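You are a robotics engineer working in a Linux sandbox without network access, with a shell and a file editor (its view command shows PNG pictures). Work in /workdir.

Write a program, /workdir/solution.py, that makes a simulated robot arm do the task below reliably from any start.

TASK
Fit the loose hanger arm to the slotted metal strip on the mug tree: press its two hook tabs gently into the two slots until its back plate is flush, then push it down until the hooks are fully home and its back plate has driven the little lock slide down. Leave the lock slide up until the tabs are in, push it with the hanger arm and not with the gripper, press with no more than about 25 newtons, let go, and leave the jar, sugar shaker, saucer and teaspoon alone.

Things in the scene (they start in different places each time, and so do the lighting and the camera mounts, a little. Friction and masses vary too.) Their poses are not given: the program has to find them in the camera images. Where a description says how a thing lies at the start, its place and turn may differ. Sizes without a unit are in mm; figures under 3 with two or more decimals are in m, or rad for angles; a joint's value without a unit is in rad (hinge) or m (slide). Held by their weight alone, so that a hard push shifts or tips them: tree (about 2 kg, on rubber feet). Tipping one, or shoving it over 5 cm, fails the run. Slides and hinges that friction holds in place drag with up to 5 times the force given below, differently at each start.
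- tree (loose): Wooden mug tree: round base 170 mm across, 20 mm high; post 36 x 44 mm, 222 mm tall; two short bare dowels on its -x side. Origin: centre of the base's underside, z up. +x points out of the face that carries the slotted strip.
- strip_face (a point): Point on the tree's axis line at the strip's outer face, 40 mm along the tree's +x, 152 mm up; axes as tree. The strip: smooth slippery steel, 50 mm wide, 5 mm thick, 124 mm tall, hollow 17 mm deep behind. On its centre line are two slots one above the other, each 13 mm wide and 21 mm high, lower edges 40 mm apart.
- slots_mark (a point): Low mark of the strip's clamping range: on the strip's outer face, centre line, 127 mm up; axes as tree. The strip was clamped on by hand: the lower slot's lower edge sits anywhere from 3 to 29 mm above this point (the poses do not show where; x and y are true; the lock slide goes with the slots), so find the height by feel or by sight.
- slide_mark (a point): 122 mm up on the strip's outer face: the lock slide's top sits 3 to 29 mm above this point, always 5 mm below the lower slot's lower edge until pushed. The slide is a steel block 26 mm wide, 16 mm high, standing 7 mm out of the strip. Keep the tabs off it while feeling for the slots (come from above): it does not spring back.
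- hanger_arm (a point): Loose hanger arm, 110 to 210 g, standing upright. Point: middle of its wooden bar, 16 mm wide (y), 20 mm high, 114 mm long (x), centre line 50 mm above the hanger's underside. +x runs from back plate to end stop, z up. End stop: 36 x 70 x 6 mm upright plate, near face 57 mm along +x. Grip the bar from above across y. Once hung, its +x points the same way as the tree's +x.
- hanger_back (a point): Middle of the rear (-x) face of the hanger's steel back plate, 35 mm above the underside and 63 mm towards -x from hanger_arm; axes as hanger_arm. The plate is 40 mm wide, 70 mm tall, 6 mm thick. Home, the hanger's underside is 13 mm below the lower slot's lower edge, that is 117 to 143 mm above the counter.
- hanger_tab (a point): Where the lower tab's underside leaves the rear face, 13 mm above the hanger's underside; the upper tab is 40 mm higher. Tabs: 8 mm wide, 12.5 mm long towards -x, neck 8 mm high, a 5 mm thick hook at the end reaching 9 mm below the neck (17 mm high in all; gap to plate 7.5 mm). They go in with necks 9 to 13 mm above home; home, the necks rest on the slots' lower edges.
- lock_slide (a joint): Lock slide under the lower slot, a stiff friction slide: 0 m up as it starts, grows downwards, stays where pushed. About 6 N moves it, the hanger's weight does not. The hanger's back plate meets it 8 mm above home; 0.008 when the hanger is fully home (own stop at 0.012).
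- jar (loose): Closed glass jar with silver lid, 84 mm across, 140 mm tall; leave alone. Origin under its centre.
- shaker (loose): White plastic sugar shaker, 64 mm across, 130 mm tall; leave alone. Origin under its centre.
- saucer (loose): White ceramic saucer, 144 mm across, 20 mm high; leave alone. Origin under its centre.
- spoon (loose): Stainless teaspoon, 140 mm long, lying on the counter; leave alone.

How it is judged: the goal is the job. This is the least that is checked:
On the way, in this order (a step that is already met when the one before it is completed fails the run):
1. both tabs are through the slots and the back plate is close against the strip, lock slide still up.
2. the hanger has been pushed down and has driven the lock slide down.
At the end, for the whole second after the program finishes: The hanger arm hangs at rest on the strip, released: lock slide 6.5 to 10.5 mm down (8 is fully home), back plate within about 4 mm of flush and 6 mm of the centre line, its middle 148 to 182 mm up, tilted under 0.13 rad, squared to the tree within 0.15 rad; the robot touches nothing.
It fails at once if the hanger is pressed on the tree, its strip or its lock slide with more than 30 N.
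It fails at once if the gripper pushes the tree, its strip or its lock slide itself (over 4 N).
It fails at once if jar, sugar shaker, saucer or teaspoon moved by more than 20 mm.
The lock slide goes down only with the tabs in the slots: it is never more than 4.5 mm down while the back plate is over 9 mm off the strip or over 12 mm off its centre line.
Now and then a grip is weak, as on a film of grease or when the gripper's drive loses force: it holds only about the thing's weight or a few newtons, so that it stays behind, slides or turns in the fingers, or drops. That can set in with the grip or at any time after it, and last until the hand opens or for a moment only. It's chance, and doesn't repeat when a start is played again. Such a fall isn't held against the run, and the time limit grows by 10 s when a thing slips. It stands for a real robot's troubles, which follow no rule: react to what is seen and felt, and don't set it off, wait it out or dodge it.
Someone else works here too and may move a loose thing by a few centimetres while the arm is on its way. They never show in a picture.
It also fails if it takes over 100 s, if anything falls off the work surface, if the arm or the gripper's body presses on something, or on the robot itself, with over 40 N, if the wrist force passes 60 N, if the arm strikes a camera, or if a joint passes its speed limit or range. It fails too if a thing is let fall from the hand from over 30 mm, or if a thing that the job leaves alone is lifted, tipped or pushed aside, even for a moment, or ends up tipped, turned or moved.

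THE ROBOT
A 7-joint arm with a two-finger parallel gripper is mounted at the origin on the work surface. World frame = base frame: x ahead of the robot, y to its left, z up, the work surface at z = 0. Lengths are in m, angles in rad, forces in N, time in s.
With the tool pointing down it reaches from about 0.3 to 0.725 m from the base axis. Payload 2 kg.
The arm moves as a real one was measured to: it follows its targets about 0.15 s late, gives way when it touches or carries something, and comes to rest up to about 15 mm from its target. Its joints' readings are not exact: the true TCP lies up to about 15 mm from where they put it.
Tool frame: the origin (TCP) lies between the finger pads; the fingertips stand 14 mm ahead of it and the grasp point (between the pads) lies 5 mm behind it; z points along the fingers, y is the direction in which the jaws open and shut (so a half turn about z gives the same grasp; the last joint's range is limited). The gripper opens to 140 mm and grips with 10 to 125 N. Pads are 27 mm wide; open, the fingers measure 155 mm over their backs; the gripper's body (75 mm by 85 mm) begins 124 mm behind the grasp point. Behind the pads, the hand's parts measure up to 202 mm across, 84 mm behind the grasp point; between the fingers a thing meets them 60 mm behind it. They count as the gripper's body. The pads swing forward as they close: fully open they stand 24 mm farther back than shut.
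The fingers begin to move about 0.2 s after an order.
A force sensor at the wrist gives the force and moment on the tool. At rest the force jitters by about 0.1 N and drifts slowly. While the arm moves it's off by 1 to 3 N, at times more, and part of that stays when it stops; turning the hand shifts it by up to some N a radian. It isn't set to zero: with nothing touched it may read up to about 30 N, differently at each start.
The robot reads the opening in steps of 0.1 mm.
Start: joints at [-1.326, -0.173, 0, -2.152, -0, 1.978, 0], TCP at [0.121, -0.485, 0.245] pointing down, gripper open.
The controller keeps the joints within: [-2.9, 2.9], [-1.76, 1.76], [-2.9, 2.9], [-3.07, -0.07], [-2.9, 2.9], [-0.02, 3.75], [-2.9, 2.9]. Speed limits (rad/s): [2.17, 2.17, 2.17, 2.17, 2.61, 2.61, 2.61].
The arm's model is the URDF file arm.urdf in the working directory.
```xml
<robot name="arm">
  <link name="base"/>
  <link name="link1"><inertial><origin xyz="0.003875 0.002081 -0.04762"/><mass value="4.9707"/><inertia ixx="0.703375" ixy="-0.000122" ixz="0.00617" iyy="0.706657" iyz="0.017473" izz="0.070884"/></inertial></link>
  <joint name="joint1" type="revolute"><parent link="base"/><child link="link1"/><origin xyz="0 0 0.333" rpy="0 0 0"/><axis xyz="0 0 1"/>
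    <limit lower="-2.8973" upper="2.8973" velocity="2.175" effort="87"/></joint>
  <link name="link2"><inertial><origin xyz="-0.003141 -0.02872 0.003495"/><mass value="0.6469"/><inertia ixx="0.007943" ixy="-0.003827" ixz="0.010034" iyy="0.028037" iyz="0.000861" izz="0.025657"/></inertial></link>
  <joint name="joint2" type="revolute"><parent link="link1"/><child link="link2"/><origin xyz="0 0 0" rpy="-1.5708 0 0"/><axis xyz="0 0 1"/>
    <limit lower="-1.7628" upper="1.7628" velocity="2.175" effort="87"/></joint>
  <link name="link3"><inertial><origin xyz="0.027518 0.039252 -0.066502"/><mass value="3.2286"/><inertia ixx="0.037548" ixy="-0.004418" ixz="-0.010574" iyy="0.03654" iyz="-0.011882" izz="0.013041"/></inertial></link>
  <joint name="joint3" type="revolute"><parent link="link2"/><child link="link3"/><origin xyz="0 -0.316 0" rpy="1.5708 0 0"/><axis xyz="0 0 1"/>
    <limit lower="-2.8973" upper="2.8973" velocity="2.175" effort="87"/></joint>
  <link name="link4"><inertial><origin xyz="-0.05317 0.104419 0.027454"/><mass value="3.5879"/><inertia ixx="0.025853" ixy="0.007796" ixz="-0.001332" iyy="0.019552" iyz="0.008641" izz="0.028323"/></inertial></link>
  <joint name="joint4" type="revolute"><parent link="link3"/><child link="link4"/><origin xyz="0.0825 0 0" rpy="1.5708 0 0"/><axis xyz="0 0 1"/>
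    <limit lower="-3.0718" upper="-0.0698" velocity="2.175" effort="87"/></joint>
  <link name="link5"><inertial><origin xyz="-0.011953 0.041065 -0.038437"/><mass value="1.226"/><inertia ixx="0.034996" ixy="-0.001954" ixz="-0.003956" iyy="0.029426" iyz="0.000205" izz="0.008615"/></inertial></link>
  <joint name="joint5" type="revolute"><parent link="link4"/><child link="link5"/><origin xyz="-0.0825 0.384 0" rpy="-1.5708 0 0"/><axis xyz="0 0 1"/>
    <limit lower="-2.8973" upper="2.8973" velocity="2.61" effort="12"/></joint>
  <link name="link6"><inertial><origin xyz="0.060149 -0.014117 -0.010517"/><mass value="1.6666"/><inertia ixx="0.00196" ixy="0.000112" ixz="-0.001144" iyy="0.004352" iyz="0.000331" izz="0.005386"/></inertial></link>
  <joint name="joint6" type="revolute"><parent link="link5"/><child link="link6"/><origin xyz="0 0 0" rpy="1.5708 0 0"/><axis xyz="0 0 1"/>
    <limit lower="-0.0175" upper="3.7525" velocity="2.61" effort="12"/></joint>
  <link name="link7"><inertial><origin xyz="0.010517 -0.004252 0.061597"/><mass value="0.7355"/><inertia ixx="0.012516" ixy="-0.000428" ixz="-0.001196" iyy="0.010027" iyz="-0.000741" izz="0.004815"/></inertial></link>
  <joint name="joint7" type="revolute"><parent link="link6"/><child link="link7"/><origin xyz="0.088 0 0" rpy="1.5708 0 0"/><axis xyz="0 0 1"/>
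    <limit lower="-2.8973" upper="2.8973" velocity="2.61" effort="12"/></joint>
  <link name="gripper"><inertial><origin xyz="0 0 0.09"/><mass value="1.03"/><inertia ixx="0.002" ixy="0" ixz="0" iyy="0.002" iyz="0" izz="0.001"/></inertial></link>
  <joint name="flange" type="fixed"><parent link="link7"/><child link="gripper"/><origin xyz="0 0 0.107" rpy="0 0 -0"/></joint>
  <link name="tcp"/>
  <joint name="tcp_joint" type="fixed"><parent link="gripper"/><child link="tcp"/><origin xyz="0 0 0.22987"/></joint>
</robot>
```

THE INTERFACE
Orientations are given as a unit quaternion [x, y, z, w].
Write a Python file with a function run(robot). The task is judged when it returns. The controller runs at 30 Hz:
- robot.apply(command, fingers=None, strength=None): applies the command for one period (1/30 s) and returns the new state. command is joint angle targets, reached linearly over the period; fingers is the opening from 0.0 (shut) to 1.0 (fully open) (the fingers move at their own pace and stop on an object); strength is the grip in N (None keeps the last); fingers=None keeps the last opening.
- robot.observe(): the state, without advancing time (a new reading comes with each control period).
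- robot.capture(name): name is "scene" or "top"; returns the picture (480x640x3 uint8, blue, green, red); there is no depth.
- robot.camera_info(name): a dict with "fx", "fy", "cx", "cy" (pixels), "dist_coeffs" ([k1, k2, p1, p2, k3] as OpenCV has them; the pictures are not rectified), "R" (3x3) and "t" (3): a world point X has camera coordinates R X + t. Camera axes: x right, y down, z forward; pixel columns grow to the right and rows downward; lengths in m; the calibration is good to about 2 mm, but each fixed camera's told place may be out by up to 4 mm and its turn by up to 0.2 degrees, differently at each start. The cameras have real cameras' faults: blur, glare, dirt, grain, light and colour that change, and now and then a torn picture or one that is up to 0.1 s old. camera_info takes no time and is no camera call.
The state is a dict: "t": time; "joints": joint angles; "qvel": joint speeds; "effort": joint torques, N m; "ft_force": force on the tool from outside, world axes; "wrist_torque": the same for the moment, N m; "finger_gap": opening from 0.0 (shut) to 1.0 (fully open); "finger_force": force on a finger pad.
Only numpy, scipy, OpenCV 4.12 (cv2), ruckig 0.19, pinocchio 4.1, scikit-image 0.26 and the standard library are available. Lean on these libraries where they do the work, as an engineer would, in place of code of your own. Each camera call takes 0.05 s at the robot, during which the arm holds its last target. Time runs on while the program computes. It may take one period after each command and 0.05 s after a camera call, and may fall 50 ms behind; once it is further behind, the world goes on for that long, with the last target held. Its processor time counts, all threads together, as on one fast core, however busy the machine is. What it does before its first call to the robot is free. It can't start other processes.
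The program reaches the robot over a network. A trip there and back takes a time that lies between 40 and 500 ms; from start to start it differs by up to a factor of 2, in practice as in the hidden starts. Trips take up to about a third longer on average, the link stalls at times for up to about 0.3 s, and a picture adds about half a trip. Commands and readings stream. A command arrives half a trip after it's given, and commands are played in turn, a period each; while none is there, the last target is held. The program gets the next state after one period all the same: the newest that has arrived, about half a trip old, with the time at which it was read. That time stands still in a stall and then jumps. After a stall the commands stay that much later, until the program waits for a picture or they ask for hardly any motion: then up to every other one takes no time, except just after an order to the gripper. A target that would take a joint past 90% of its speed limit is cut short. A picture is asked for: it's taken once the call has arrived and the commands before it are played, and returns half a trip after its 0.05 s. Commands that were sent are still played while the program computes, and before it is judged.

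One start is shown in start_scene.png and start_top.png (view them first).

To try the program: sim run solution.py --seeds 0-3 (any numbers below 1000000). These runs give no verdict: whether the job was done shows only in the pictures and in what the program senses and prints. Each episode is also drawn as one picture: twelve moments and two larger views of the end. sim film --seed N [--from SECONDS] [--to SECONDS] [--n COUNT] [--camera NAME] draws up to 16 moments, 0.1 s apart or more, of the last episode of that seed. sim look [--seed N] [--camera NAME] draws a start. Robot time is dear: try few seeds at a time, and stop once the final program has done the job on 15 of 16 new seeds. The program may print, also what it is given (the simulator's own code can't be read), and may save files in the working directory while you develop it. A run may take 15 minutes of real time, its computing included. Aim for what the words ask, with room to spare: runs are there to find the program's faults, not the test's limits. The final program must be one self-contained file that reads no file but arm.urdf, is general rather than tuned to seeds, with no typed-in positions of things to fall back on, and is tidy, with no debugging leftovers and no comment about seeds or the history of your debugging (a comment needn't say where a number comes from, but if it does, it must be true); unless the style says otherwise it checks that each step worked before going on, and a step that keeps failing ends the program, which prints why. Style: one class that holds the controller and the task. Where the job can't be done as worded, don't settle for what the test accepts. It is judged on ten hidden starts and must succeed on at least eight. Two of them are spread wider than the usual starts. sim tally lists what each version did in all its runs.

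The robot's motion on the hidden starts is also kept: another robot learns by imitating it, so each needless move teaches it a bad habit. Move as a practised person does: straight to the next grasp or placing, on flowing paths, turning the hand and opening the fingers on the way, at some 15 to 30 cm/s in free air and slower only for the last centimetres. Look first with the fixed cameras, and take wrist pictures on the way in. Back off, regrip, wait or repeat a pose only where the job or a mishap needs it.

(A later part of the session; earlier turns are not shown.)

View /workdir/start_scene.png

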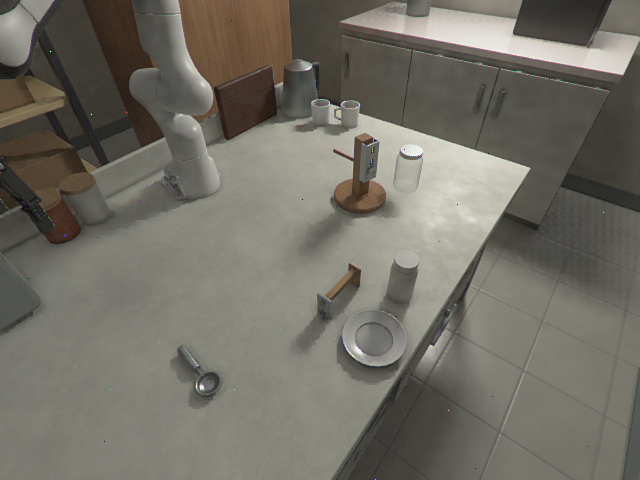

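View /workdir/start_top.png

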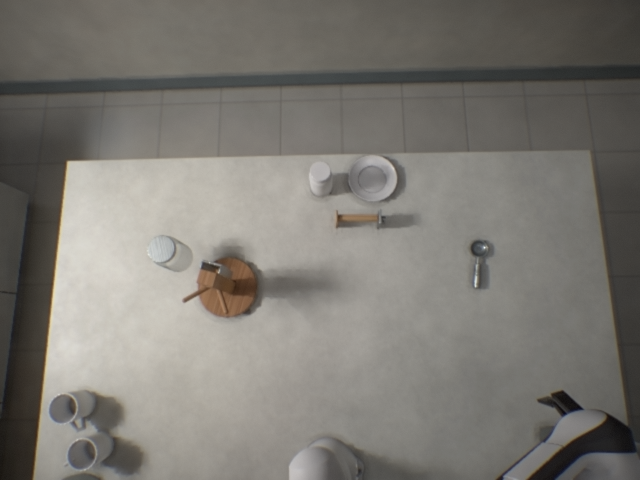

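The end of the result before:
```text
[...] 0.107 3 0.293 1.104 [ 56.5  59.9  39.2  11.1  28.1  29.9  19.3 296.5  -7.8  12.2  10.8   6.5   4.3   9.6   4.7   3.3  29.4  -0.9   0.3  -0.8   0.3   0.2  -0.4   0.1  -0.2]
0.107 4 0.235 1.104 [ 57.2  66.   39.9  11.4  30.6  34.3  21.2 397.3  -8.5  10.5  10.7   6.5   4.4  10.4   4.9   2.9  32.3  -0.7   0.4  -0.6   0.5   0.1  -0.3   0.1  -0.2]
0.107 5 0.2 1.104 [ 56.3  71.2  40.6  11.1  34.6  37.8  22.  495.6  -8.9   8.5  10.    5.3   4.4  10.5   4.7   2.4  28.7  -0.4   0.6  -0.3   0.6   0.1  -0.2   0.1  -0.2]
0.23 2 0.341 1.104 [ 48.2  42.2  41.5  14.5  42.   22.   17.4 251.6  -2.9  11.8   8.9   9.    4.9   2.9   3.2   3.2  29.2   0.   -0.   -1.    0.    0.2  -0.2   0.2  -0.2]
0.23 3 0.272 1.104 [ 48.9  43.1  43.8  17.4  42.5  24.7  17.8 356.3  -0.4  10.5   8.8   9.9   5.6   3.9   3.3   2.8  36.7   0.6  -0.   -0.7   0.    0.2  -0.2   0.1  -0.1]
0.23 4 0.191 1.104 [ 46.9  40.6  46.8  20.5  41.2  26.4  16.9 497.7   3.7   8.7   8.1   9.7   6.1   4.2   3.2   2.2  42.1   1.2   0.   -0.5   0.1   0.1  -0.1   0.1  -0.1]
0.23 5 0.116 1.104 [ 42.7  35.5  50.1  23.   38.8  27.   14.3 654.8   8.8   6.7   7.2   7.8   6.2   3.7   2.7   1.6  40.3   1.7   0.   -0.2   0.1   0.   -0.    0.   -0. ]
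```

```bash
cd /workdir; sed -i 's/for off in(0,.107,.23)/for off in(.2,.23,.26)/; s/for dl in (2,3,4,5)/for dl in (5.5,5.75,6,6.25,6.5,7)/; s/e=np.roll(C,dl,0)-Q/e=np.roll(C,int(dl),0)*(1-dl%1)+np.roll(C,int(dl)+1,0)*(dl%1)-Q/; /^for i in list/d' dev/a2.py; python3 dev/a2.py data/e1_548.pkl
```

```text
(array([0.025, 0.033, 0.042, 0.258, 0.267, 0.275, 0.475, 0.483]), array([226, 525, 222,   2,   1,   3,   2,   1]))
0.2 5.5 0.113 1.104 [ 44.4  44.2  48.9  19.8  36.2  30.8  15.4 683.5   7.1   6.3   7.5   6.2   5.5   5.1   3.    1.6  32.7   1.3   0.2  -0.1   0.2  -0.   -0.1   0.   -0. ]
0.2 5.75 0.116 1.104 [ 43.4  43.8  49.4  19.9  36.2  30.9  14.7 710.6   7.9   5.8   7.3   5.3   5.4   4.8   2.9   1.4  29.1   1.3   0.2  -0.1   0.3  -0.   -0.1   0.   -0. ]
0.2 6 0.127 1.104 [ 42.3  43.5  50.   19.9  36.4  30.9  14.  735.1   8.8   5.4   7.1   4.3   5.2   4.6   2.7   1.3  24.9   1.3   0.2  -0.1   0.3  -0.1  -0.    0.   -0. ]
0.2 6.25 0.138 1.104 [ 41.6  43.6  50.2  19.8  36.7  30.9  13.5 749.4   9.2   5.    6.9   3.6   5.    4.3   2.4   1.2  19.8   1.2   0.2  -0.    0.3  -0.1  -0.    0.   -0. ]
0.2 6.5 0.152 1.104 [ 40.9  43.6  50.4  19.7  37.   30.9  12.9 761.5   9.7   4.5   6.7   2.8   4.8   4.    2.2   1.1  14.3   1.2   0.2  -0.    0.3  -0.1  -0.   -0.   -0. ]
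0.2 7 0.187 1.104 [ 39.6  44.   50.8  19.3  37.8  30.6  11.7 777.4  10.5   3.8   6.2   1.    4.4   3.4   1.7   1.    2.7   1.    0.2   0.    0.3  -0.1   0.   -0.   -0. ]
0.23 5.5 0.102 1.104 [ 40.5  33.5  51.5  23.8  38.   27.   12.8 718.   11.    5.8   6.8   6.3   6.    3.3   2.4   1.4  34.6   1.7   0.   -0.1   0.1  -0.   -0.    0.    0. ]
0.23 5.75 0.105 1.104 [ 39.3  32.5  52.2  24.   37.7  26.9  11.9 747.9  12.1   5.4   6.6   5.4   5.8   3.    2.2   1.3  30.9   1.6   0.   -0.1   0.1  -0.   -0.    0.    0. ]
0.23 6 0.116 1.104 [ 38.   31.6  52.9  24.1  37.4  26.8  10.9 775.2  13.1   4.9   6.5   4.3   5.7   2.7   2.1   1.2  26.6   1.6   0.   -0.    0.1  -0.1   0.   -0.    0. ]
0.23 6.25 0.128 1.104 [ 37.2  31.4  53.3  24.1  37.5  26.7  10.3 790.9  13.7   4.5   6.4   3.5   5.5   2.5   1.9   1.1  21.2   1.5   0.    0.    0.1  -0.1   0.   -0.    0. ]
0.23 6.5 0.143 1.104 [ 36.4  31.2  53.6  24.1  37.7  26.6   9.6 804.2  14.3   4.2   6.2   2.6   5.2   2.2   1.6   1.   15.5   1.4   0.    0.    0.1  -0.1   0.   -0.    0. ]
0.23 7 0.181 1.104 [ 34.9  31.2  54.   23.7  38.3  26.2   8.1 821.8  15.2   3.5   5.9   0.7   4.7   1.7   1.2   0.9   3.3   1.1   0.    0.1   0.1  -0.1   0.1  -0.    0. ]
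0.26 5.5 0.112 1.104 [ 36.8  23.2  53.9  27.9  41.1  22.8  10.4 738.1  13.5   5.3   6.1   6.1   6.4   1.5   1.7   1.2  35.5   1.8  -0.1  -0.1  -0.    0.    0.    0.    0. ]
0.26 5.75 0.116 1.104 [ 35.4  21.6  54.8  28.4  40.5  22.5   9.2 769.6  14.7   4.9   6.    5.1   6.3   1.2   1.5   1.1  31.8   1.8  -0.1  -0.1  -0.   -0.    0.   -0.    0. ]
0.26 6 0.127 1.104 [ 33.9  20.2  55.6  28.6  40.   22.2   8.  798.4  15.9   4.5   5.9   3.9   6.1   0.9   1.4   1.   27.4   1.7  -0.1  -0.   -0.   -0.    0.1  -0.    0. ]
0.26 6.25 0.139 1.104 [ 33.   19.6  56.   28.7  39.9  22.    7.2 814.7  16.6   4.1   5.8   3.1   5.8   0.7   1.2   1.   21.9   1.6  -0.1   0.   -0.   -0.1   0.1  -0.    0. ]
0.26 6.5 0.154 1.104 [ 32.2  19.2  56.3  28.7  39.9  21.8   6.3 828.5  17.2   3.8   5.8   2.1   5.6   0.5   1.    0.9  16.    1.5  -0.1   0.   -0.   -0.1   0.1  -0.    0. ]
0.26 7 0.191 1.104 [ 30.5  18.9  56.9  28.3  40.3  21.3   4.6 846.4  18.2   3.1   5.7   0.1   5.    0.    0.6   0.9   3.4   1.1  -0.1   0.1  -0.   -0.1   0.1  -0.    0. ]
```

```bash
cd /workdir; cat > dev/a3.py <<'EOF'
import sys; sys.path.insert(0,'/workdir/dev')
from exp1 import *
d=pickle.load(open(sys.argv[1],'rb')); L=d['log']
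t=np.array([s['t'] for *_,s in L]); Q=np.array([s['joints'] for *_,s in L]); V=np.array([s['qvel'] for *_,s in L]); E=np.array([s['effort'] for *_,s in L])
A=np.gradient(V,t,axis=0)
Gv=np.array([pin.computeGeneralizedGravity(M,D,q).copy() for q in Q])
tau=E-np.array([pin.rnea(M,D,q,v,a).copy() for q,v,a in zip(Q,V,A)])
W=np.full((1200,1800,3),255,np.uint8)
for j in range(7):
    ox,oy=(j%3)*600+300,(j//3)*400+200; sc=[60,35,60,60,120,120,250][j]
    cv2.line(W,(ox-290,oy),(ox+290,oy),(0,0,0)); cv2.line(W,(ox,oy-190),(ox,oy+190),(0,0,0))
    for k in range(-4,5): 
        if abs(k*.5*sc)<195: cv2.putText(W,'%.1f'%(k*.5),(ox-295,int(oy-k*.5*sc)),0,.4,(0,0,0))
    for i in range(len(t)):
        c=int(255*i/len(t)); cv2.circle(W,(int(ox+np.arcsinh(V[i,j]/.01)*50),int(oy-tau[i,j]*sc)),2,(255-c,0,c),-1)
    for sg in(1,-1):
        m=(V[:,j]*sg>.01)
        if m.sum()>5: print(j,sg,m.sum(),np.median(tau[m,j]).round(2),tau[m,j].std().round(2),'load',Gv[m,j].mean().round(1))
cv2.imwrite('pics/z.png',W)
EOF
python3 dev/a3.py data/e1_548.pkl
```

View /workdir/pics/z.png

```text
0 1 108 1.12 0.2 load 0.0
0 -1 192 -1.03 0.11 load 0.0
1 1 207 0.11 0.29 load -34.7
1 -1 282 -3.26 0.44 load -37.9
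2 1 73 0.84 0.16 load -0.3
2 -1 63 -0.75 0.15 load -0.2
3 1 187 1.21 0.24 load 23.6
3 -1 368 -0.32 0.12 load 23.6
4 1 20 0.97 0.54 load 0.6
4 -1 16 -0.88 0.03 load 0.6
5 1 274 0.84 0.04 load 2.5
5 -1 79 -0.82 0.05 load 2.6
6 -1 251 -0.37 0.03 load -0.0
```

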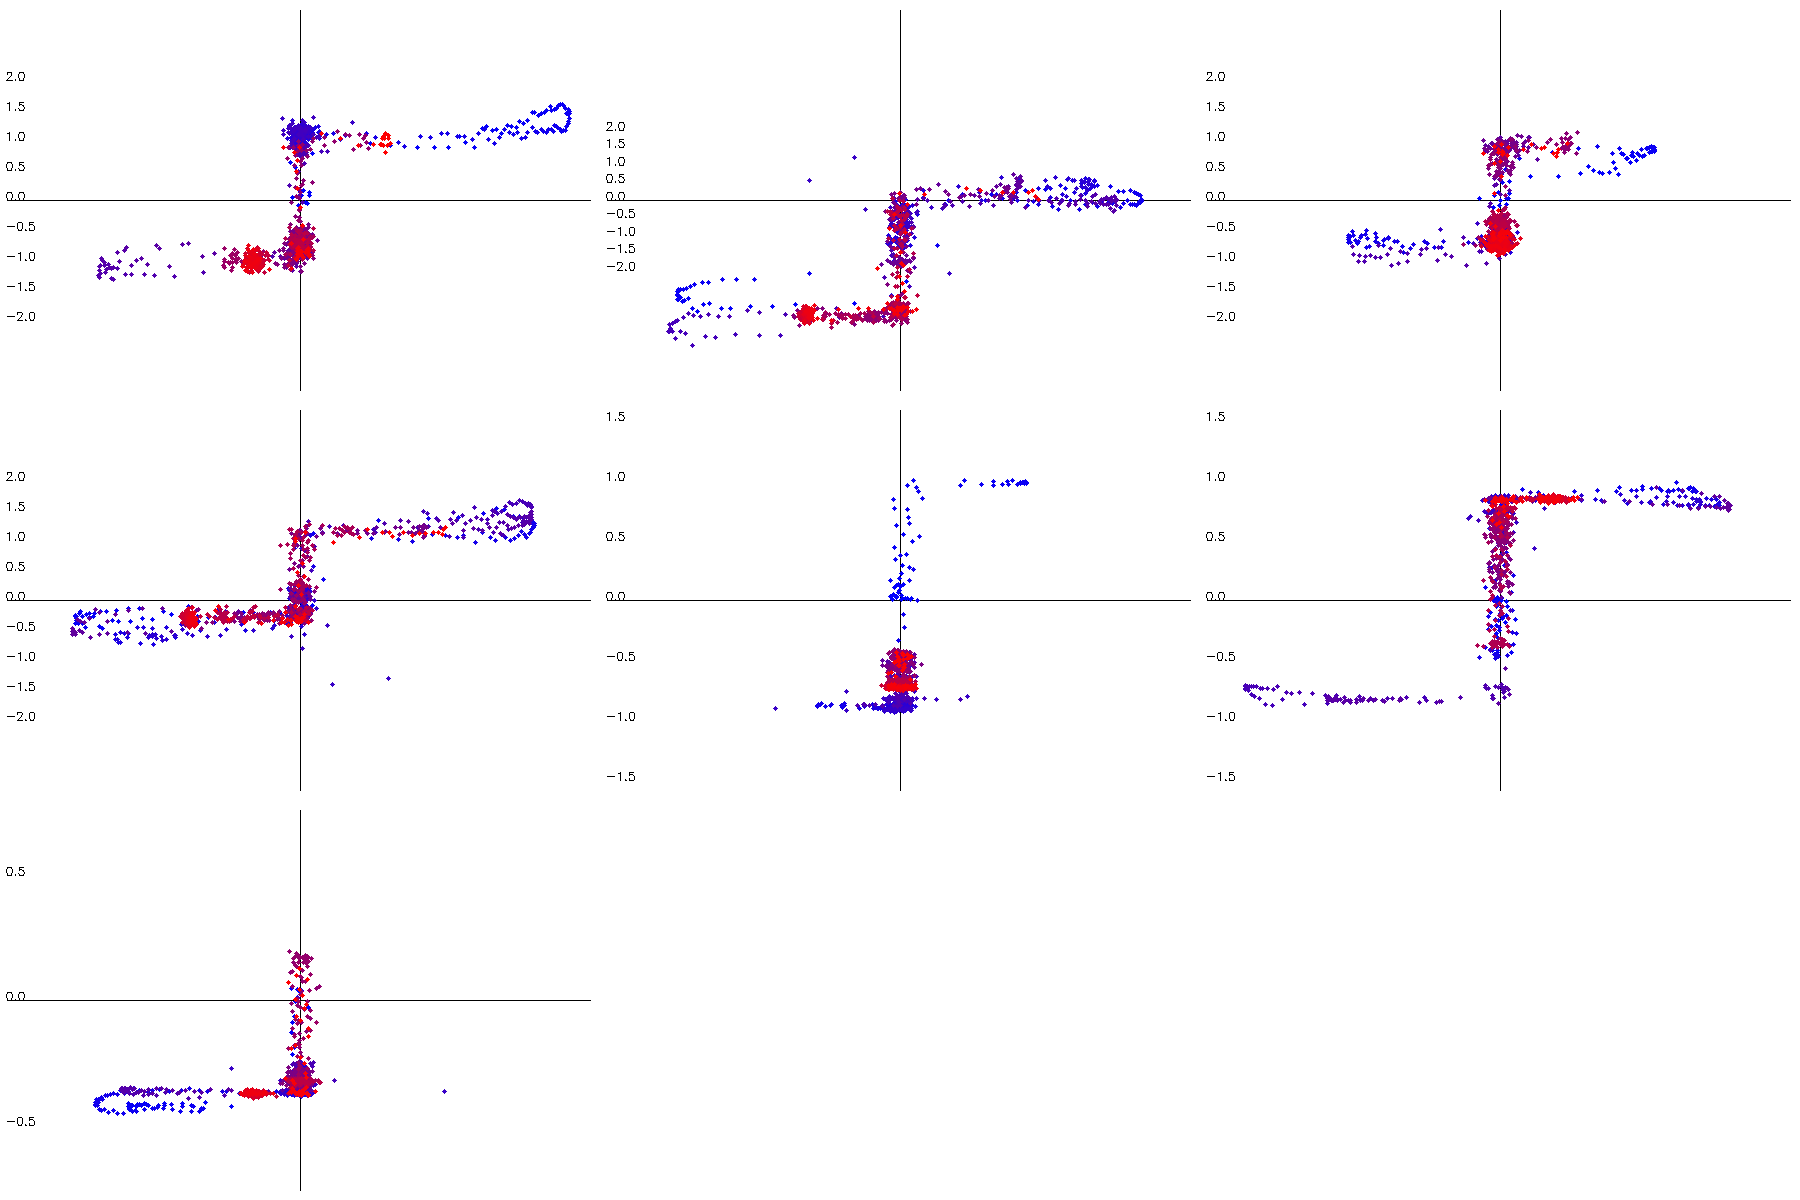

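```bash
cd /workdir; cat > solution.py <<'EOF'
"""Fit the hanger arm to the slotted strip of the mug tree.

Things are found by drawing their shapes and comparing the drawing with the pictures. The oblique "scene"
camera defines the working frame: it sees the fingers, the hanger and the strip in one picture, so its own
error and that of the joint readings drop out. What one camera can't tell, the place along its line of
sight, is found by feel: the tabs are laid on the strip above the slots and slid down until they drop in.
"""
from collections import deque

import cv2
import numpy as np
import pinocchio as pin
import ruckig
from scipy.interpolate import BSpline
from scipy.spatial.distance import cdist
from scipy.spatial.transform import Rotation

MM = 1e-3
DT = 1 / 30

# The arm: a joint spring plus a Cartesian spring at the flange, and dry friction (fitted to logged torques).
JOINT_SPRING = np.diag([40., 30, 50, 25, 35, 25, 10])
JOINT_DAMPER = np.diag([4., 6, 5, 5, 3, 2, 1])
FLANGE_SPRING = np.diag([750.] * 3 + [15.] * 3)
FLANGE_DAMPER = np.diag([37.] * 3 + [2.] * 3)
FRICTION_FORWARD = np.array([1.05, 0.1, 0.85, 1.15, 0.9, 0.83, 0.36])
FRICTION_BACKWARD = np.array([-1.05, -3.2, -0.75, -0.3, -0.9, -0.83, -0.36])
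JOINT_MARGIN = 0.13
STROKE = 0.140
DOWN = np.diag([1., -1, -1])

# The hanger, in its own frame at the middle of the bar.
BAR_HEIGHT = 0.050
BAR_WIDTH = 0.016
BACK = 0.063
TAB_LENGTH = 0.0125
TAB_POINT = np.array([-BACK - TAB_LENGTH, 0, -0.0175])
GRIP_POINT = np.array([-0.024, 0, -0.003])
HOME_ABOVE_SLOT = 0.037
ENTRY_ABOVE_HOME = 0.011
SLIDE_TRAVEL = 0.008

STRIP_OUT = 0.040
SLOT_RANGE = (0.130, 0.156)
CLUTTER_HEIGHT = 0.140

OPENING = 0.5
GRIP_FORCE = 110.
PRESS_FORCE = 4.
PUSH_LIMIT = 23.

FINE = 4


# ---------------------------------------------------------------- geometry

def pose(position=(0, 0, 0), yaw=0., pitch=0., roll=0.):
    T = np.eye(4)
    T[:3, :3] = pin.rpy.rpyToMatrix(float(roll), float(pitch), float(yaw))
    T[:3, 3] = position
    return T


def nudged(T, shift, turn=(0, 0, 0)):
    """T shifted, and turned about its own origin, both in world axes."""
    T = T.copy()
    T[:3, 3] += shift
    T[:3, :3] = pin.exp3(np.asarray(turn, float)) @ T[:3, :3]
    return T


def difference(A, B):
    return np.r_[A[:3, 3] - B[:3, 3], pin.log3(A[:3, :3] @ B[:3, :3].T)]


def carry(T, points):
    return np.asarray(points) @ T[:3, :3].T + T[:3, 3]


def wrap(angle):
    return (angle + np.pi) % (2 * np.pi) - np.pi


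def azimuth(position):
    return np.arctan2(position[1], position[0])


def tool_pose(x):
    """Pose of the tool from (x, y, z, yaw, pitch, roll); with no pitch and roll it points down."""
    return pose(x[:3], x[3], x[4], x[5] + np.pi)


def tool_coordinates(T):
    """The inverse of tool_pose, with the yaw on the turn that the last joint can reach."""
    roll, pitch, yaw = pin.rpy.matrixToRpy(T[:3, :3] @ DOWN)
    ahead = azimuth(T[:3, 3])
    return np.r_[T[:3, 3], ahead + wrap(yaw - ahead), pitch, roll]


def rounded_path(corners, radius):
    """Points along a polyline with rounded corners, and the distance to each (turning counts as distance)."""
    corners = np.asarray(corners, float)
    control = [corners[0]]
    for a, b in zip(corners, corners[1:]):
        share = 2 * radius / max(np.linalg.norm(b[:3] - a[:3]), MM)
        if share < 0.5:
            control += [a + (b - a) * share, b - (b - a) * share]
        elif len(corners) == 2:
            control.append((a + b) / 2)
        control.append(b)
    knots = np.r_[0, 0, np.linspace(0, 1, len(control) - 1), 1, 1]
    points = BSpline(knots, np.array(control), 2)(np.linspace(0, 1, 400))
    steps = np.linalg.norm(np.diff(points, axis=0) * [1, 1, 1, 0.2, 0.2, 0.2], axis=1)
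    return points, np.r_[0, np.cumsum(steps + 1e-9)]


def timing(length, speed, end_speed=0.):
    """Distance covered in each control period of a jerk-limited move."""
    move = ruckig.InputParameter(1)
    move.target_position, move.target_velocity = [length], [end_speed]
    move.max_velocity, move.max_acceleration, move.max_jerk = [speed], [0.7], [3.5]
    trajectory = ruckig.Trajectory(1)
    ruckig.Ruckig(1).calculate(move, trajectory)
    count = max(int(np.ceil(trajectory.duration / DT)), 1)
    return [trajectory.at_time(t)[0][0] for t in np.linspace(0, trajectory.duration, count + 1)[1:]]


# ---------------------------------------------------------------- shapes (mm)
# A face is (corners, shade, place). Faces of one shade have one colour; the place sets the drawing order.
# Shades named "wood" are wood-coloured, and those named "ignore" cover what is left out of the comparison.

def box(name, x, y, z):
    corners = np.array([[a, b, c] for a in x for b in y for c in z], float)
    sides = ([0, 1, 3, 2], [4, 6, 7, 5], [0, 4, 5, 1], [2, 3, 7, 6], [0, 2, 6, 4], [1, 5, 7, 3])
    return [(corners[side], f"{name} {i}", corners.mean(0)) for i, side in enumerate(sides)]


def rod(name, start, end, radius, sides, shades):
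    start, end = np.array(start, float), np.array(end, float)
    frame = Rotation.align_vectors([end - start], [[0, 0, 1]])[0]
    angles = np.linspace(0, 2 * np.pi, sides + 1)
    ring = frame.apply(radius * np.c_[np.cos(angles), np.sin(angles), 0 * angles])
    place = (start + end) / 2
    wall = [([start + ring[i], start + ring[i + 1], end + ring[i + 1], end + ring[i]],
             f"{name} {i * shades // sides}", place) for i in range(sides)]
    return wall + [([end, *(end + ring[i:i + 3])], f"{name} end", place) for i in range(0, sides, 2)]


def solid(faces):
    quads = np.array([face[0] for face in faces], float) * MM
    names, shade = np.unique([face[1] for face in faces], return_inverse=True)
    return dict(quads=quads, normals=np.cross(quads[:, 2] - quads[:, 0], quads[:, 3] - quads[:, 1]),
                places=np.array([face[2] for face in faces], float) * MM, shade=shade, names=names.tolist())


def hanger_shape():
    faces = box("wood bar", (-57, 57), (-8, 8), (-10, 10)) + box("wood stop", (57, 63), (-18, 18), (-50, 20))
    faces += box("plate", (-63, -57), (-20, 20), (-50, 20))
    for z in (-37, 3):
        faces += box("tab", (-70.5, -63), (-4, 4), (z, z + 8)) + box("tab", (-75.5, -70.5), (-4, 4), (z - 9, z + 8))
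    return solid(faces)


def strip_shape():
    """The strip with its lock slide; the origin is on its face, at the lower slot's lower edge."""
    height = (-51, 73)
    faces = [([[-5, -9, -2], [-5, 9, -2], [-5, 9, 63], [-5, -9, 63]], "hollow", (-6, 0, 0))]
    for y, inward in (((-25, -22), "steel 3"), ((22, 25), "steel 2")):
        faces += [(corners, "inside" if shade == inward else shade, place)
                  for corners, shade, place in box("steel", (-22, -5), y, height)]
    for y in ((-25, -6.5), (6.5, 25)):
        faces += box("steel", (-5, 0), y, height)
    for z in ((height[0], 0), (21, 40), (61, height[1])):
        faces += box("steel", (-5, 0), (-6.5, 6.5), z)
    return solid(faces + box("slide", (0, 7), (-13, 13), (-21, -5)))


def finger_shape():
    """The finger on the tool's +y side; the origin is at the middle of its tip, on the pad."""
    return solid(box("finger", (-13.5, 13.5), (0, 7.5), (-50, 0))
                 + box("ignore", (-21, 21), (0, 40), (-190, -50)))


HANGER = hanger_shape()
STRIP = strip_shape()
FINGER = finger_shape()
BASE = solid(rod("wood base", (0, 0, 0), (0, 0, 20), 85, 40, 8))
POST = solid(box("wood post", (-18, 18), (-22, 22), (20, 222))
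             + rod("wood left", (-18, 15, 146), (-67.5, 56.5, 169), 5.5, 8, 4)
             + rod("wood right", (-18, -15, 146), (-67.5, -56.5, 169), 5.5, 8, 4))


def strip_pose(tree):
    """A tree is (x, y, yaw, height of the lower slot's lower edge)."""
    return pose((*tree[:2], 0), tree[2]) @ pose((STRIP_OUT, 0, tree[3]))


def standing(hanger):
    """Pose of a hanger that stands on the counter at (x, y, yaw)."""
    return pose((*hanger[:2], BAR_HEIGHT), hanger[2])


def tree_bodies(view, tree):
    T = pose((*tree[:2], 0), tree[2])
    upper = [(POST, T), (STRIP, strip_pose(tree))]
    return [(BASE, T)] + (upper if (view["eye"] - T[:3, 3]) @ T[:3, 0] > 0 else upper[::-1])


def hand_bodies(view, tool, gap, between=()):
    """The far finger, what lies between the fingers, and the near finger."""
    swing = 0.1 * (1 - np.sqrt(1 - (gap / 0.2 - 0.05) ** 2))
    fingers = [(FINGER, tool @ pose(yaw=turn) @ pose((0, gap / 2, 0.014 - swing))) for turn in (0, np.pi)]
    if (view["eye"] - tool[:3, 3]) @ tool[:3, 1] > 0:
        fingers.reverse()
    return [fingers[0], *between, fingers[1]]


def far_to_near(view, *groups):
    groups = sorted(groups, key=lambda group: -np.linalg.norm(group[0][1][:2, 3] - view["eye"][:2]))
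    return [body for group in groups for body in group]


def ignored(bodies):
    return [(dict(shape, names=["ignore"] * len(shape["names"])), T) for shape, T in bodies]


# ---------------------------------------------------------------- vision

def make_view(info, image):
    """A picture with its camera, and a map of how much redder than its surroundings each pixel is."""
    view = {key: np.asarray(value, float) for key, value in info.items()}
    smooth = cv2.GaussianBlur(image.astype(np.float32), (0, 0), 0.7) + 8
    red = np.log(smooth[..., 2] / smooth[..., 0])
    small = cv2.resize(np.clip(red * 200 + 128, 0, 255).astype(np.uint8), None, fx=0.25, fy=0.25,
                       interpolation=cv2.INTER_AREA)
    around = (cv2.resize(cv2.medianBlur(small, 41).astype(np.float32), red.shape[::-1]) - 128) / 200
    return dict(view, eye=-view["R"].T @ view["t"], image=image, wood=red - around)


def project(view, points):
    c = points @ view["R"].T + view["t"]
    x, y = c[..., 0] / c[..., 2], c[..., 1] / c[..., 2]
    k1, k2, p1, p2, k3 = view["dist_coeffs"]
    r = x * x + y * y
    radial = 1 + r * (k1 + r * (k2 + r * k3))
    return np.stack([view["fx"] * (x * radial + 2 * p1 * x * y + p2 * (r + 2 * x * x)) + view["cx"],
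                     view["fy"] * (y * radial + 2 * p2 * x * y + p1 * (r + 2 * y * y)) + view["cy"]], -1)


def level_shift(view, point, pixels):
    """The level shift of a point that moves its image by so many pixels."""
    slope = (project(view, point + np.eye(3)[:2] * MM) - project(view, point)).T / MM
    return np.linalg.solve(slope, pixels)


def window(view, bodies, margin):
    pixels = np.vstack([project(view, carry(T, shape["quads"].reshape(-1, 3))) for shape, T in bodies])
    size = np.array(view["image"].shape[1::-1])
    low = np.clip(pixels.min(0) - margin, 0, size - 2 * margin).astype(int)
    high = np.clip(pixels.max(0) + margin, low + 2 * margin, size).astype(int)
    return (*low.tolist(), *high.tolist())


def draw(view, bodies, roi):
    """Shade numbers of the bodies (shape, pose), drawn in the order given, FINE times finer than the picture."""
    x0, y0, x1, y1 = roi
    canvas = np.zeros(((y1 - y0) * FINE, (x1 - x0) * FINE), np.uint8)
    first = 1
    for shape, T in bodies:
        eye = (view["eye"] - T[:3, 3]) @ T[:3, :3]
        seen = np.flatnonzero(((eye - shape["quads"][:, 0]) * shape["normals"]).sum(1) > 0)
        seen = seen[np.lexsort(-np.abs(shape["places"][seen] - eye).T[::-1])]
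        pixels = (project(view, carry(T, shape["quads"][seen])) - (x0, y0) + 0.5) * FINE - 0.5
        for quad, shade in zip(np.round(pixels * 16).astype(np.int32), (shape["shade"][seen] + first).tolist()):
            cv2.fillConvexPoly(canvas, quad, shade, cv2.LINE_8, 4)
        first += len(shape["names"])
    return canvas


def paint(canvas, colours):
    return cv2.resize(np.take(colours, canvas, 0), None, fx=1 / FINE, fy=1 / FINE, interpolation=cv2.INTER_AREA)


def shades_named(bodies, word):
    return np.array([False] + [name.startswith(word) for shape, _ in bodies for name in shape["names"]], np.float32)


def band_pass(picture, fine, wide):
    picture = cv2.GaussianBlur(picture, (0, 0), fine) if fine else picture
    return picture - cv2.GaussianBlur(picture, (0, 0), wide)


def fit(view, scene, start, spread, steps, blurs, roi, prior=None):
    """Refine the parameters of scene(p) until its drawing matches the picture, from blurred to sharp.

    The colour of each shade is solved for along the way, and only edges count, so lighting doesn't matter.
    Returns the parameters, their covariance, and the share of the picture's edges that they explain.
    """
    p, steps = np.array(start, float), np.asarray(steps, float)
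    prior, firmness = p if prior is None else prior, np.asarray(spread, float) ** -2
    x0, y0, x1, y1 = roi
    h, w = y1 - y0, x1 - x0
    image = view["image"][y0:y1, x0:x1].astype(np.float32)
    image = np.dstack([image.mean(2), 1.5 * (image[..., 2] - image[..., 0])])
    pixel = (np.arange(h * FINE) // FINE * w)[:, None] + np.arange(w * FINE) // FINE
    square = np.ones((3, 3), np.uint8)
    for blur in blurs:
        soft, wide = np.hypot(blur, 0.7), 2.5 + 1.5 * blur
        bodies = scene(p)
        ignore = shades_named(bodies, "ignore")
        n = len(ignore)
        cover = np.bincount((pixel * n + draw(view, bodies, roi)).ravel(), minlength=h * w * n)
        cover = cover.reshape(h, w, n).astype(np.float32) / FINE ** 2
        near = cv2.dilate((cover[..., 0] < 1).astype(np.uint8), square, iterations=int(2 + blur)) > 0
        near = (near & (cv2.dilate(cover @ ignore, square) == 0)).ravel()
        used = 1 + np.flatnonzero(cover.sum((0, 1))[1:])
        if near.sum() < 50 or len(used) < 2:
            return p, np.diag(1 / firmness), 0.
        A = band_pass(np.ascontiguousarray(cover[..., used]), soft, wide).reshape(h * w, -1)[near].astype(float)
        seen = band_pass(image, blur, wide).reshape(-1, 2)[near].astype(float)
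        weight = np.ones(len(seen))
        for _ in range(3):
            solver = np.linalg.solve(A.T * weight @ A + 0.01 * np.eye(len(used)), A.T * weight)
            residual = seen - A @ (solver @ seen)
            error = (residual ** 2).sum(1)
            noise = np.median(error) + 0.5
            weight = 1 / (1 + error / (6 * noise))
        colours = np.zeros((n, 2), np.float32)
        colours[used] = solver @ seen
        slopes = []
        for d in np.diag(steps):
            change = paint(draw(view, scene(p + d), roi), colours) - paint(draw(view, scene(p - d), roi), colours)
            slope = band_pass(change, soft, wide).reshape(-1, 2)[near] / (2 * d.sum())
            slopes.append((slope - A @ (solver @ slope)).ravel())
        J = np.array(slopes)
        weighted = J * np.repeat(weight, 2) / (10 * noise)
        covariance = np.linalg.inv(weighted @ J.T + np.diag(firmness))
        change = covariance @ (weighted @ residual.ravel() + firmness * (prior - p))
        p = p + 1.3 * change / max(1, np.abs(change / steps).max() / (4 + 4 * blur))
    return p, covariance, 1 - error.sum() / (seen ** 2).sum()


def match_wood(view, candidates, reach, cover=()):
    """Slide each candidate's wood over the picture by up to `reach` pixels.

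    Returns the best one's index, its shift in pixels and its correlation. What `cover` hides doesn't count.
    """
    x0, y0, x1, y1 = roi = window(view, [body for bodies in candidates for body in bodies], 6)
    wood = cv2.copyMakeBorder(view["wood"], *[reach] * 4, cv2.BORDER_CONSTANT)[y0:y1 + 2 * reach, x0:x1 + 2 * reach]
    free = np.ones_like(wood)
    if cover:
        free[draw(view, cover, (x0 - reach, y0 - reach, x1 + reach, y1 + reach))[::FINE, ::FINE] > 0] = 0
        free = cv2.erode(free, np.ones((5, 5)))

    def total(picture, kernel):
        return cv2.matchTemplate(picture, kernel, cv2.TM_CCORR)

    everywhere = np.ones((y1 - y0, x1 - x0), np.float32)
    count, wood_sum = total(free, everywhere) + 1, total(free * wood, everywhere)
    wood_power = total(free * wood ** 2, everywhere) - wood_sum ** 2 / count
    scores = []
    for bodies in candidates:
        model = cv2.GaussianBlur(paint(draw(view, bodies, roi), shades_named(bodies, "wood")), (0, 0), 1)
        model_sum = total(free, model)
        model_power = total(free, model ** 2) - model_sum ** 2 / count
        scores.append((total(free * wood, model) - wood_sum * model_sum / count)
                      / np.sqrt(np.maximum(wood_power, 0.1) * np.maximum(model_power, 0.3 * (model ** 2).sum() + 1)))
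    index, row, column = np.unravel_index(np.argmax(scores), np.shape(scores))
    return index, np.array([column, row]) - reach, scores[index][row, column]


CELL = 0.004
COUNTER = np.stack(np.meshgrid(np.arange(0.15, 0.9, CELL), np.arange(-0.55, 0.55, CELL), indexing="ij"), -1)


def from_above(view, picture, height):
    pixels = project(view, np.dstack([COUNTER, np.full(COUNTER.shape[:2], height)])).astype(np.float32)
    return cv2.remap(picture, pixels[..., 0], pixels[..., 1], cv2.INTER_LINEAR)


def contrast(plan, inside, outside):
    return np.maximum(cv2.filter2D(plan, -1, inside / inside.sum() - outside / outside.sum()), 0)


def spot_tree(views):
    """Where both cameras see a wooden disc the size of the tree's base."""
    u = np.arange(-28, 29) * CELL
    r = np.hypot(u[:, None], u)
    score = np.prod([contrast(from_above(view, view["wood"], 0.02), r < 0.08, abs(r - 0.102) < 0.01)
                     for view in views], 0)
    return COUNTER[np.unravel_index(score.argmax(), score.shape)]


def spot_bar(views, covers, height):
    """Where, and along which line, both cameras see a wooden bar at this height."""
    plans = []
    for view, cover in zip(views, covers):
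        free = draw(view, cover, (0, 0, *view["wood"].shape[::-1]))[::FINE, ::FINE] == 0
        plans.append(from_above(view, view["wood"] * cv2.erode(free.astype(np.float32), np.ones((7, 7))), height))
    u = np.arange(-18, 19) * CELL
    angles = np.arange(0, np.pi, np.pi / 18)
    scores = []
    for a in angles:
        along, across = abs(u[:, None] * np.cos(a) + u * np.sin(a)), abs(u * np.cos(a) - u[:, None] * np.sin(a))
        bar, beside = (along < 0.056) & (across < 0.008), (along < 0.045) & (abs(across - 0.025) < 0.007)
        scene, top = (cv2.dilate(contrast(plan, bar, beside), np.ones((3, 3))) for plan in plans)
        scores.append((scene + 0.02) * (top + 0.005))
    index, *cell = np.unravel_index(np.argmax(scores), np.shape(scores))
    return np.r_[COUNTER[tuple(cell)], angles[index]]


def find_tree(view, guess, turns, reach, cover=(), slot_spread=0.015):
    """The tree near a guess, its covariance, and how well it matches."""
    guesses = [guess + np.array([0, 0, turn, 0]) for turn in turns]
    index, pixels, match = match_wood(view, [tree_bodies(view, tree) for tree in guesses], reach, cover)
    tree = guesses[index] + np.r_[level_shift(view, np.r_[guess[:2], 0.05], pixels), 0, 0]
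    tree, covariance, _ = fit(view, lambda p: tree_bodies(view, p) + list(cover), tree,
                              [0.01, 0.01, 0.3, slot_spread], [MM, MM, 0.02, MM], [2, 1, 1, 0, 0],
                              window(view, tree_bodies(view, tree), 9))
    return tree, covariance, match


def find_standing(view, guess, turns, reach, cover):
    """The standing hanger near a guess, roughly, and how well it matches."""
    guesses = [guess + np.array([0, 0, turn]) for turn in turns]
    index, pixels, match = match_wood(view, [[(HANGER, standing(h))] for h in guesses], reach, cover)
    return guesses[index] + np.r_[level_shift(view, standing(guess)[:3, 3], pixels), 0], match


# ---------------------------------------------------------------- the controller and the task

class HangerFitter:
    def __init__(self, robot):
        cv2.setNumThreads(1)
        self.model = pin.buildModelFromUrdf("arm.urdf")
        self.data = self.model.createData()
        self.tcp, self.flange = self.model.getFrameId("tcp"), self.model.getFrameId("gripper")
        self.robot = robot
        self.state = robot.observe()
        self.q = np.array(self.state["joints"])
        self.speed = np.zeros(7)
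        self.sliding = np.zeros(7)
        self.trim = np.zeros(6)
        self.target = self.forward(self.q)
        self.sent = deque([self.target] * 30, 30)
        self.forces = deque([self.state["ft_force"]], 6)
        self.zero = self.state["ft_force"]
        self.lag = 6
        self.load = np.zeros(3)

    # ------------------------------------------------------------ kinematics and control

    def forward(self, q):
        pin.framesForwardKinematics(self.model, self.data, q)
        return self.data.oMf[self.tcp].homogeneous.copy()

    def jacobian(self, q, frame):
        return pin.computeFrameJacobian(self.model, self.data, q, frame, pin.LOCAL_WORLD_ALIGNED).copy()

    def inverse(self, T, q, rounds=3):
        """The joint angles near q that put the tool at T."""
        for _ in range(rounds):
            J = self.jacobian(q, self.tcp)
            q = q + J.T @ np.linalg.solve(J @ J.T + 1e-4 * np.eye(6), difference(T, self.forward(q)))
        return q

    def posture(self, x):
        """Joint angles for tool coordinates x: elbow up, swung aside only as far as the last joint needs."""
        ahead = azimuth(x)
        limit = self.model.upperPositionLimit[6] - JOINT_MARGIN - 0.05
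        q = self.inverse(tool_pose(x), np.array([ahead, 0.3, 0, -2, 0, 2.3, ahead - x[3]]), 12)
        for _ in range(80):
            if abs(q[6]) < limit:
                break
            swing = np.linalg.svd(self.jacobian(q, self.tcp))[2][-1]
            q = self.inverse(tool_pose(x), q - 0.04 * swing * np.sign(swing[6] * q[6]))
        return q

    def tool(self):
        """The tool's pose according to the joint readings."""
        return self.forward(np.array(self.state["joints"]))

    def gap(self):
        return self.state["finger_gap"] * STROKE

    def force(self):
        return np.mean(list(self.forces)[-2:], 0) - self.zero

    def tare(self):
        self.zero = np.mean(self.forces, 0)

    def step(self, target, posture=None, free=None, lean=(0, 0, 0), fingers=None, strength=None):
        """One control period towards a tool pose.

        The command is offset by the spring stretch that damping, inertia, friction and the force `lean` take
        up, and an integrator trims what is left, except along the unit vectors `free`, where things may touch.
        """
        then = self.sent[-self.lag]
        error = difference(then, self.tool())
        for axis in () if free is None else free:
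            error[:3] -= axis * (axis @ error[:3])
        pace = np.linalg.norm(difference(self.sent[1 - self.lag], then) * [1, 1, 1, 0.2, 0.2, 0.2]) / DT
        slack = np.array([0.2 * MM] * 3 + [0.002] * 3)
        self.trim += 1.5 * DT * (error - np.clip(error, -slack, slack)) / (1 + (pace / 0.03) ** 2)
        self.trim = np.clip(self.trim * (1 - DT * min(5 * pace, 1)), -30 * slack, 30 * slack)

        q = self.inverse(nudged(target, self.trim[:3], self.trim[3:]), self.q if posture is None else posture)
        speed = (q - self.q) / DT
        self.sliding = np.clip(self.sliding + np.clip((q - self.q) / 0.0004, -0.7, 0.7), -1, 1)
        J = self.jacobian(q, self.flange)
        torque = ((JOINT_DAMPER + J.T @ FLANGE_DAMPER @ J) @ speed
                  + pin.crba(self.model, self.data, q) @ np.clip((speed - self.speed) / DT, -3, 3)
                  + (FRICTION_FORWARD * (1 + self.sliding) + FRICTION_BACKWARD * (1 - self.sliding)) / 2
                  + self.jacobian(q, self.tcp)[:3].T @ (self.load + lean))
        command = q + np.linalg.solve(JOINT_SPRING + J.T @ FLANGE_SPRING @ J, torque)
        command = np.clip(command, self.model.lowerPositionLimit + 0.05, self.model.upperPositionLimit - 0.05)
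        self.q, self.speed, self.target = q, speed, target
        self.sent.append(target)
        self.state = self.robot.apply(command, fingers, strength)
        self.forces.append(self.state["ft_force"])

    def hold(self, seconds, **orders):
        for _ in range(round(seconds / DT)):
            self.step(self.target, **orders)

    def move(self, corners, speed=0.3, radius=0.06, end_speed=0., repose=False, stop=None, fingers=None):
        """Move through tool coordinates. Returns False if stop() ended the move early."""
        here = tool_coordinates(self.target)
        points, distance = rounded_path([here, *corners], radius)
        start, goal = self.q, self.posture(points[-1]) if repose else None
        for s in timing(distance[-1], speed, end_speed):
            x = np.array([np.interp(s, distance, column) for column in points.T])
            posture = None
            if repose:
                swing = np.linalg.svd(self.jacobian(self.q, self.tcp))[2][-1]
                wanted = start + (goal - start) * s / distance[-1]
                posture = self.q + swing * np.clip(0.3 * swing @ (wanted - self.q), -DT, DT)
            self.step(tool_pose(x), posture, fingers=fingers)
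            if stop and stop():
                return False
        return True

    def look(self, name="scene"):
        image = self.robot.capture(name)
        self.state = self.robot.observe()
        self.sent.extend([self.target] * self.lag)
        return make_view(self.robot.camera_info(name), image)

    # ------------------------------------------------------------ the task

    def survey(self):
        began = self.state["t"]
        views = [self.look("scene"), self.look("top")]
        guess = np.r_[spot_tree(views), 0, np.mean(SLOT_RANGE)]
        top_tree, _, top_match = find_tree(views[1], guess, np.arange(-np.pi, np.pi, np.pi / 16), 6)
        guess[2] = top_tree[2]
        self.tree, _, match = find_tree(views[0], guess, [-0.1, 0, 0.1], 6)
        self.tree[2] += 0.4 * wrap(top_tree[2] - self.tree[2])
        covers = [ignored(tree_bodies(view, tree)) for view, tree in zip(views, (self.tree, top_tree))]
        guess = spot_bar(views, covers, BAR_HEIGHT + 0.005)
        ends = [[find_standing(view, guess, end + np.array([-0.1, 0, 0.1]), 6, cover)
                 for view, cover in zip(views, covers)] for end in (0, np.pi)]
        found = max(ends, key=lambda end: end[0][1] + end[1][1])
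        fits = [fit(view, lambda p: far_to_near(view, [(HANGER, standing(p))], tree_bodies(view, tree)), h,
                    [0.01, 0.01, 0.3], [MM, MM, 0.02], [1, 1, 0, 0], window(view, [(HANGER, standing(h))], 9))
                for view, (h, _), tree in zip(views, found, (self.tree, top_tree))]
        self.hanger = fits[0][0]
        self.hanger[2] += 0.5 * wrap(fits[1][0][2] - self.hanger[2])
        print('survey', self.tree, top_tree, match, top_match, self.hanger, [[m for _, m in e] for e in ends])

    def run(self):
        self.survey()
        self.tare()
        held = pose(GRIP_POINT, 0, 0, np.pi)
        grasp = tool_coordinates(standing(self.hanger) @ held)
        up = np.eye(6)[2]
        here = tool_coordinates(self.target)
        above = grasp + up * (0.31 - grasp[2])
        self.move([above, grasp + 0.065 * up], repose=True, fingers=OPENING)
        self.hold(0.2)
        self.look()
        self.move([grasp], 0.15)
        self.hold(0.2)
        self.look()
        self.hold(0.9, fingers=0., strength=GRIP_FORCE)
        self.look()
        self.load = np.array([0, 0, 1.6])
        S = strip_pose(self.tree)
        hover = tool_coordinates(S @ pose((BACK + TAB_LENGTH + 0.03, 0, HOME_ABOVE_SLOT + 0.025)) @ held)
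        self.move([above, hover + up * (0.31 - hover[2]), hover], repose=True)
        self.hold(0.2)
        self.look()
        self.hold(0.5)
        for d in ([0, 0.008, -0.008], [0, -0.004, 0], [-0.01, 0, 0], [0, -0.004, 0.008]):
            hover[:3] += S[:3, :3] @ d
            self.move([hover], 0.015)
            self.hold(0.3)
            self.look()


def run(robot):
    HangerFitter(robot).run()
EOF
cat > dev/run.py <<'EOF'
import sys, pickle, traceback; sys.path.insert(0,'/workdir')
import numpy as np, solution as S
np.set_printoptions(precision=4,suppress=True,linewidth=200)
class Spy:
    def __init__(s,r): s.r=r; s.log=[]; s.pics=[]; s.task=None
    def observe(s): return s.r.observe()
    def camera_info(s,n): return s.r.camera_info(n)
    def capture(s,n):
        im=s.r.capture(n); s.pics.append(dict(cam=n,im=im,state=s.r.observe(),i=len(s.log),vars={k:np.copy(v) for k,v in vars(s.task).items() if isinstance(v,(np.ndarray,float))})); return im
    def apply(s,c,f=None,st=None):
        o=s.r.apply(c,f,st); t=s.task; fr=sys._getframe(1); names=[]
        while fr and fr.f_code.co_name!='run': names.append(fr.f_code.co_name); fr=fr.f_back
        s.log.append(dict(cmd=np.array(c),state=o,target=t.target,q=t.q,trim=t.trim.copy(),zero=t.zero,ph='/'.join(names[:0:-1]))); return o
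def run(robot):
    spy=Spy(robot); fits=[]; real=S.fit
    def fit(view,scene,start,spread,steps,blurs,roi,*a,**k):
        r=real(view,scene,start,spread,steps,blurs,roi,*a,**k); fits.append(dict(pic=[i for i,p in enumerate(spy.pics) if p['im'] is view['image']][0],bodies=scene(r[0]),roi=roi,start=np.array(start),p=r[0].copy(),cov=r[1],q=r[2])); return r
    S.fit=fit
    task=spy.task=S.HangerFitter(spy)
    try: task.run()
    except Exception: traceback.print_exc(file=sys.stdout)
    S.fit=real
    info={c:robot.camera_info(c) for c in('scene','top')}
    name='data/r%08d.pkl'%int(abs(info['scene']['t'][0])*1e8)
    pickle.dump(dict(info=info,log=spy.log,pics=spy.pics,fits=fits),open(name,'wb')); print('LOG',name)
EOF
cat > dev/go.sh <<'EOF'
#!/bin/bash
cd /workdir; sim run ${2:-dev/run.py} --seeds $1 > dev/last.txt 2>&1
python3 - <<'P'
import re,os
seed=None
for l in open('/workdir/dev/last.txt'):
    m=re.match(r'seed (\d+):',l)
    if m: seed=m[1]
    m=re.search(r'LOG (\S+)',l)
    if m: os.rename(m[1],f'data/s{seed}.pkl')
    elif 'printed:' not in l: print(l.rstrip().replace("(forces smoothed over 0.04 s; joint_speed as a share of its limit)",""))
P
EOF
chmod +x dev/go.sh; dev/go.sh 7-7; dev/go.sh 12-12
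```

```text
seed 7: ran (18.77 s, 0.47 s of it while the program computed)
  peaks : {'wrist_N': 3.95, 'joint_speed': 0.34}
    survey [ 0.436  -0.2152 -0.2465  0.1431] [ 0.4339 -0.2161 -0.25    0.1428] 0.9344527 0.96749973 [0.583  0.0917 5.7022] [[np.float32(0.63611156), np.float32(0.89969575)], [np.float32(0.8942243), np.float32(0.97005165)]]
seed 7 drawn, picture: /workdir/pics/film_28_7.png
1 run
seed 12: stopped at 12.01 s: the arm or the gripper's body pressed on something with over 40 N (gripper body on strip_c3) (12.01 s, 0.39 s of it while the program computed)
  peaks : {'wrist_N': 53.37, 'joint_speed': 0.65}
    survey [ 0.5942 -0.2795 -0.2954  0.1563] [ 0.5868 -0.2744 -0.2972  0.1505] 0.94116426 0.9702277 [0.58   0.22   4.1195] [[np.float32(0.7957599), np.float32(0.87326145)], [np.float32(0.94220424), np.float32(0.9608248)]]
seed 12 drawn, picture: /workdir/pics/film_29_12.png
1 run
```

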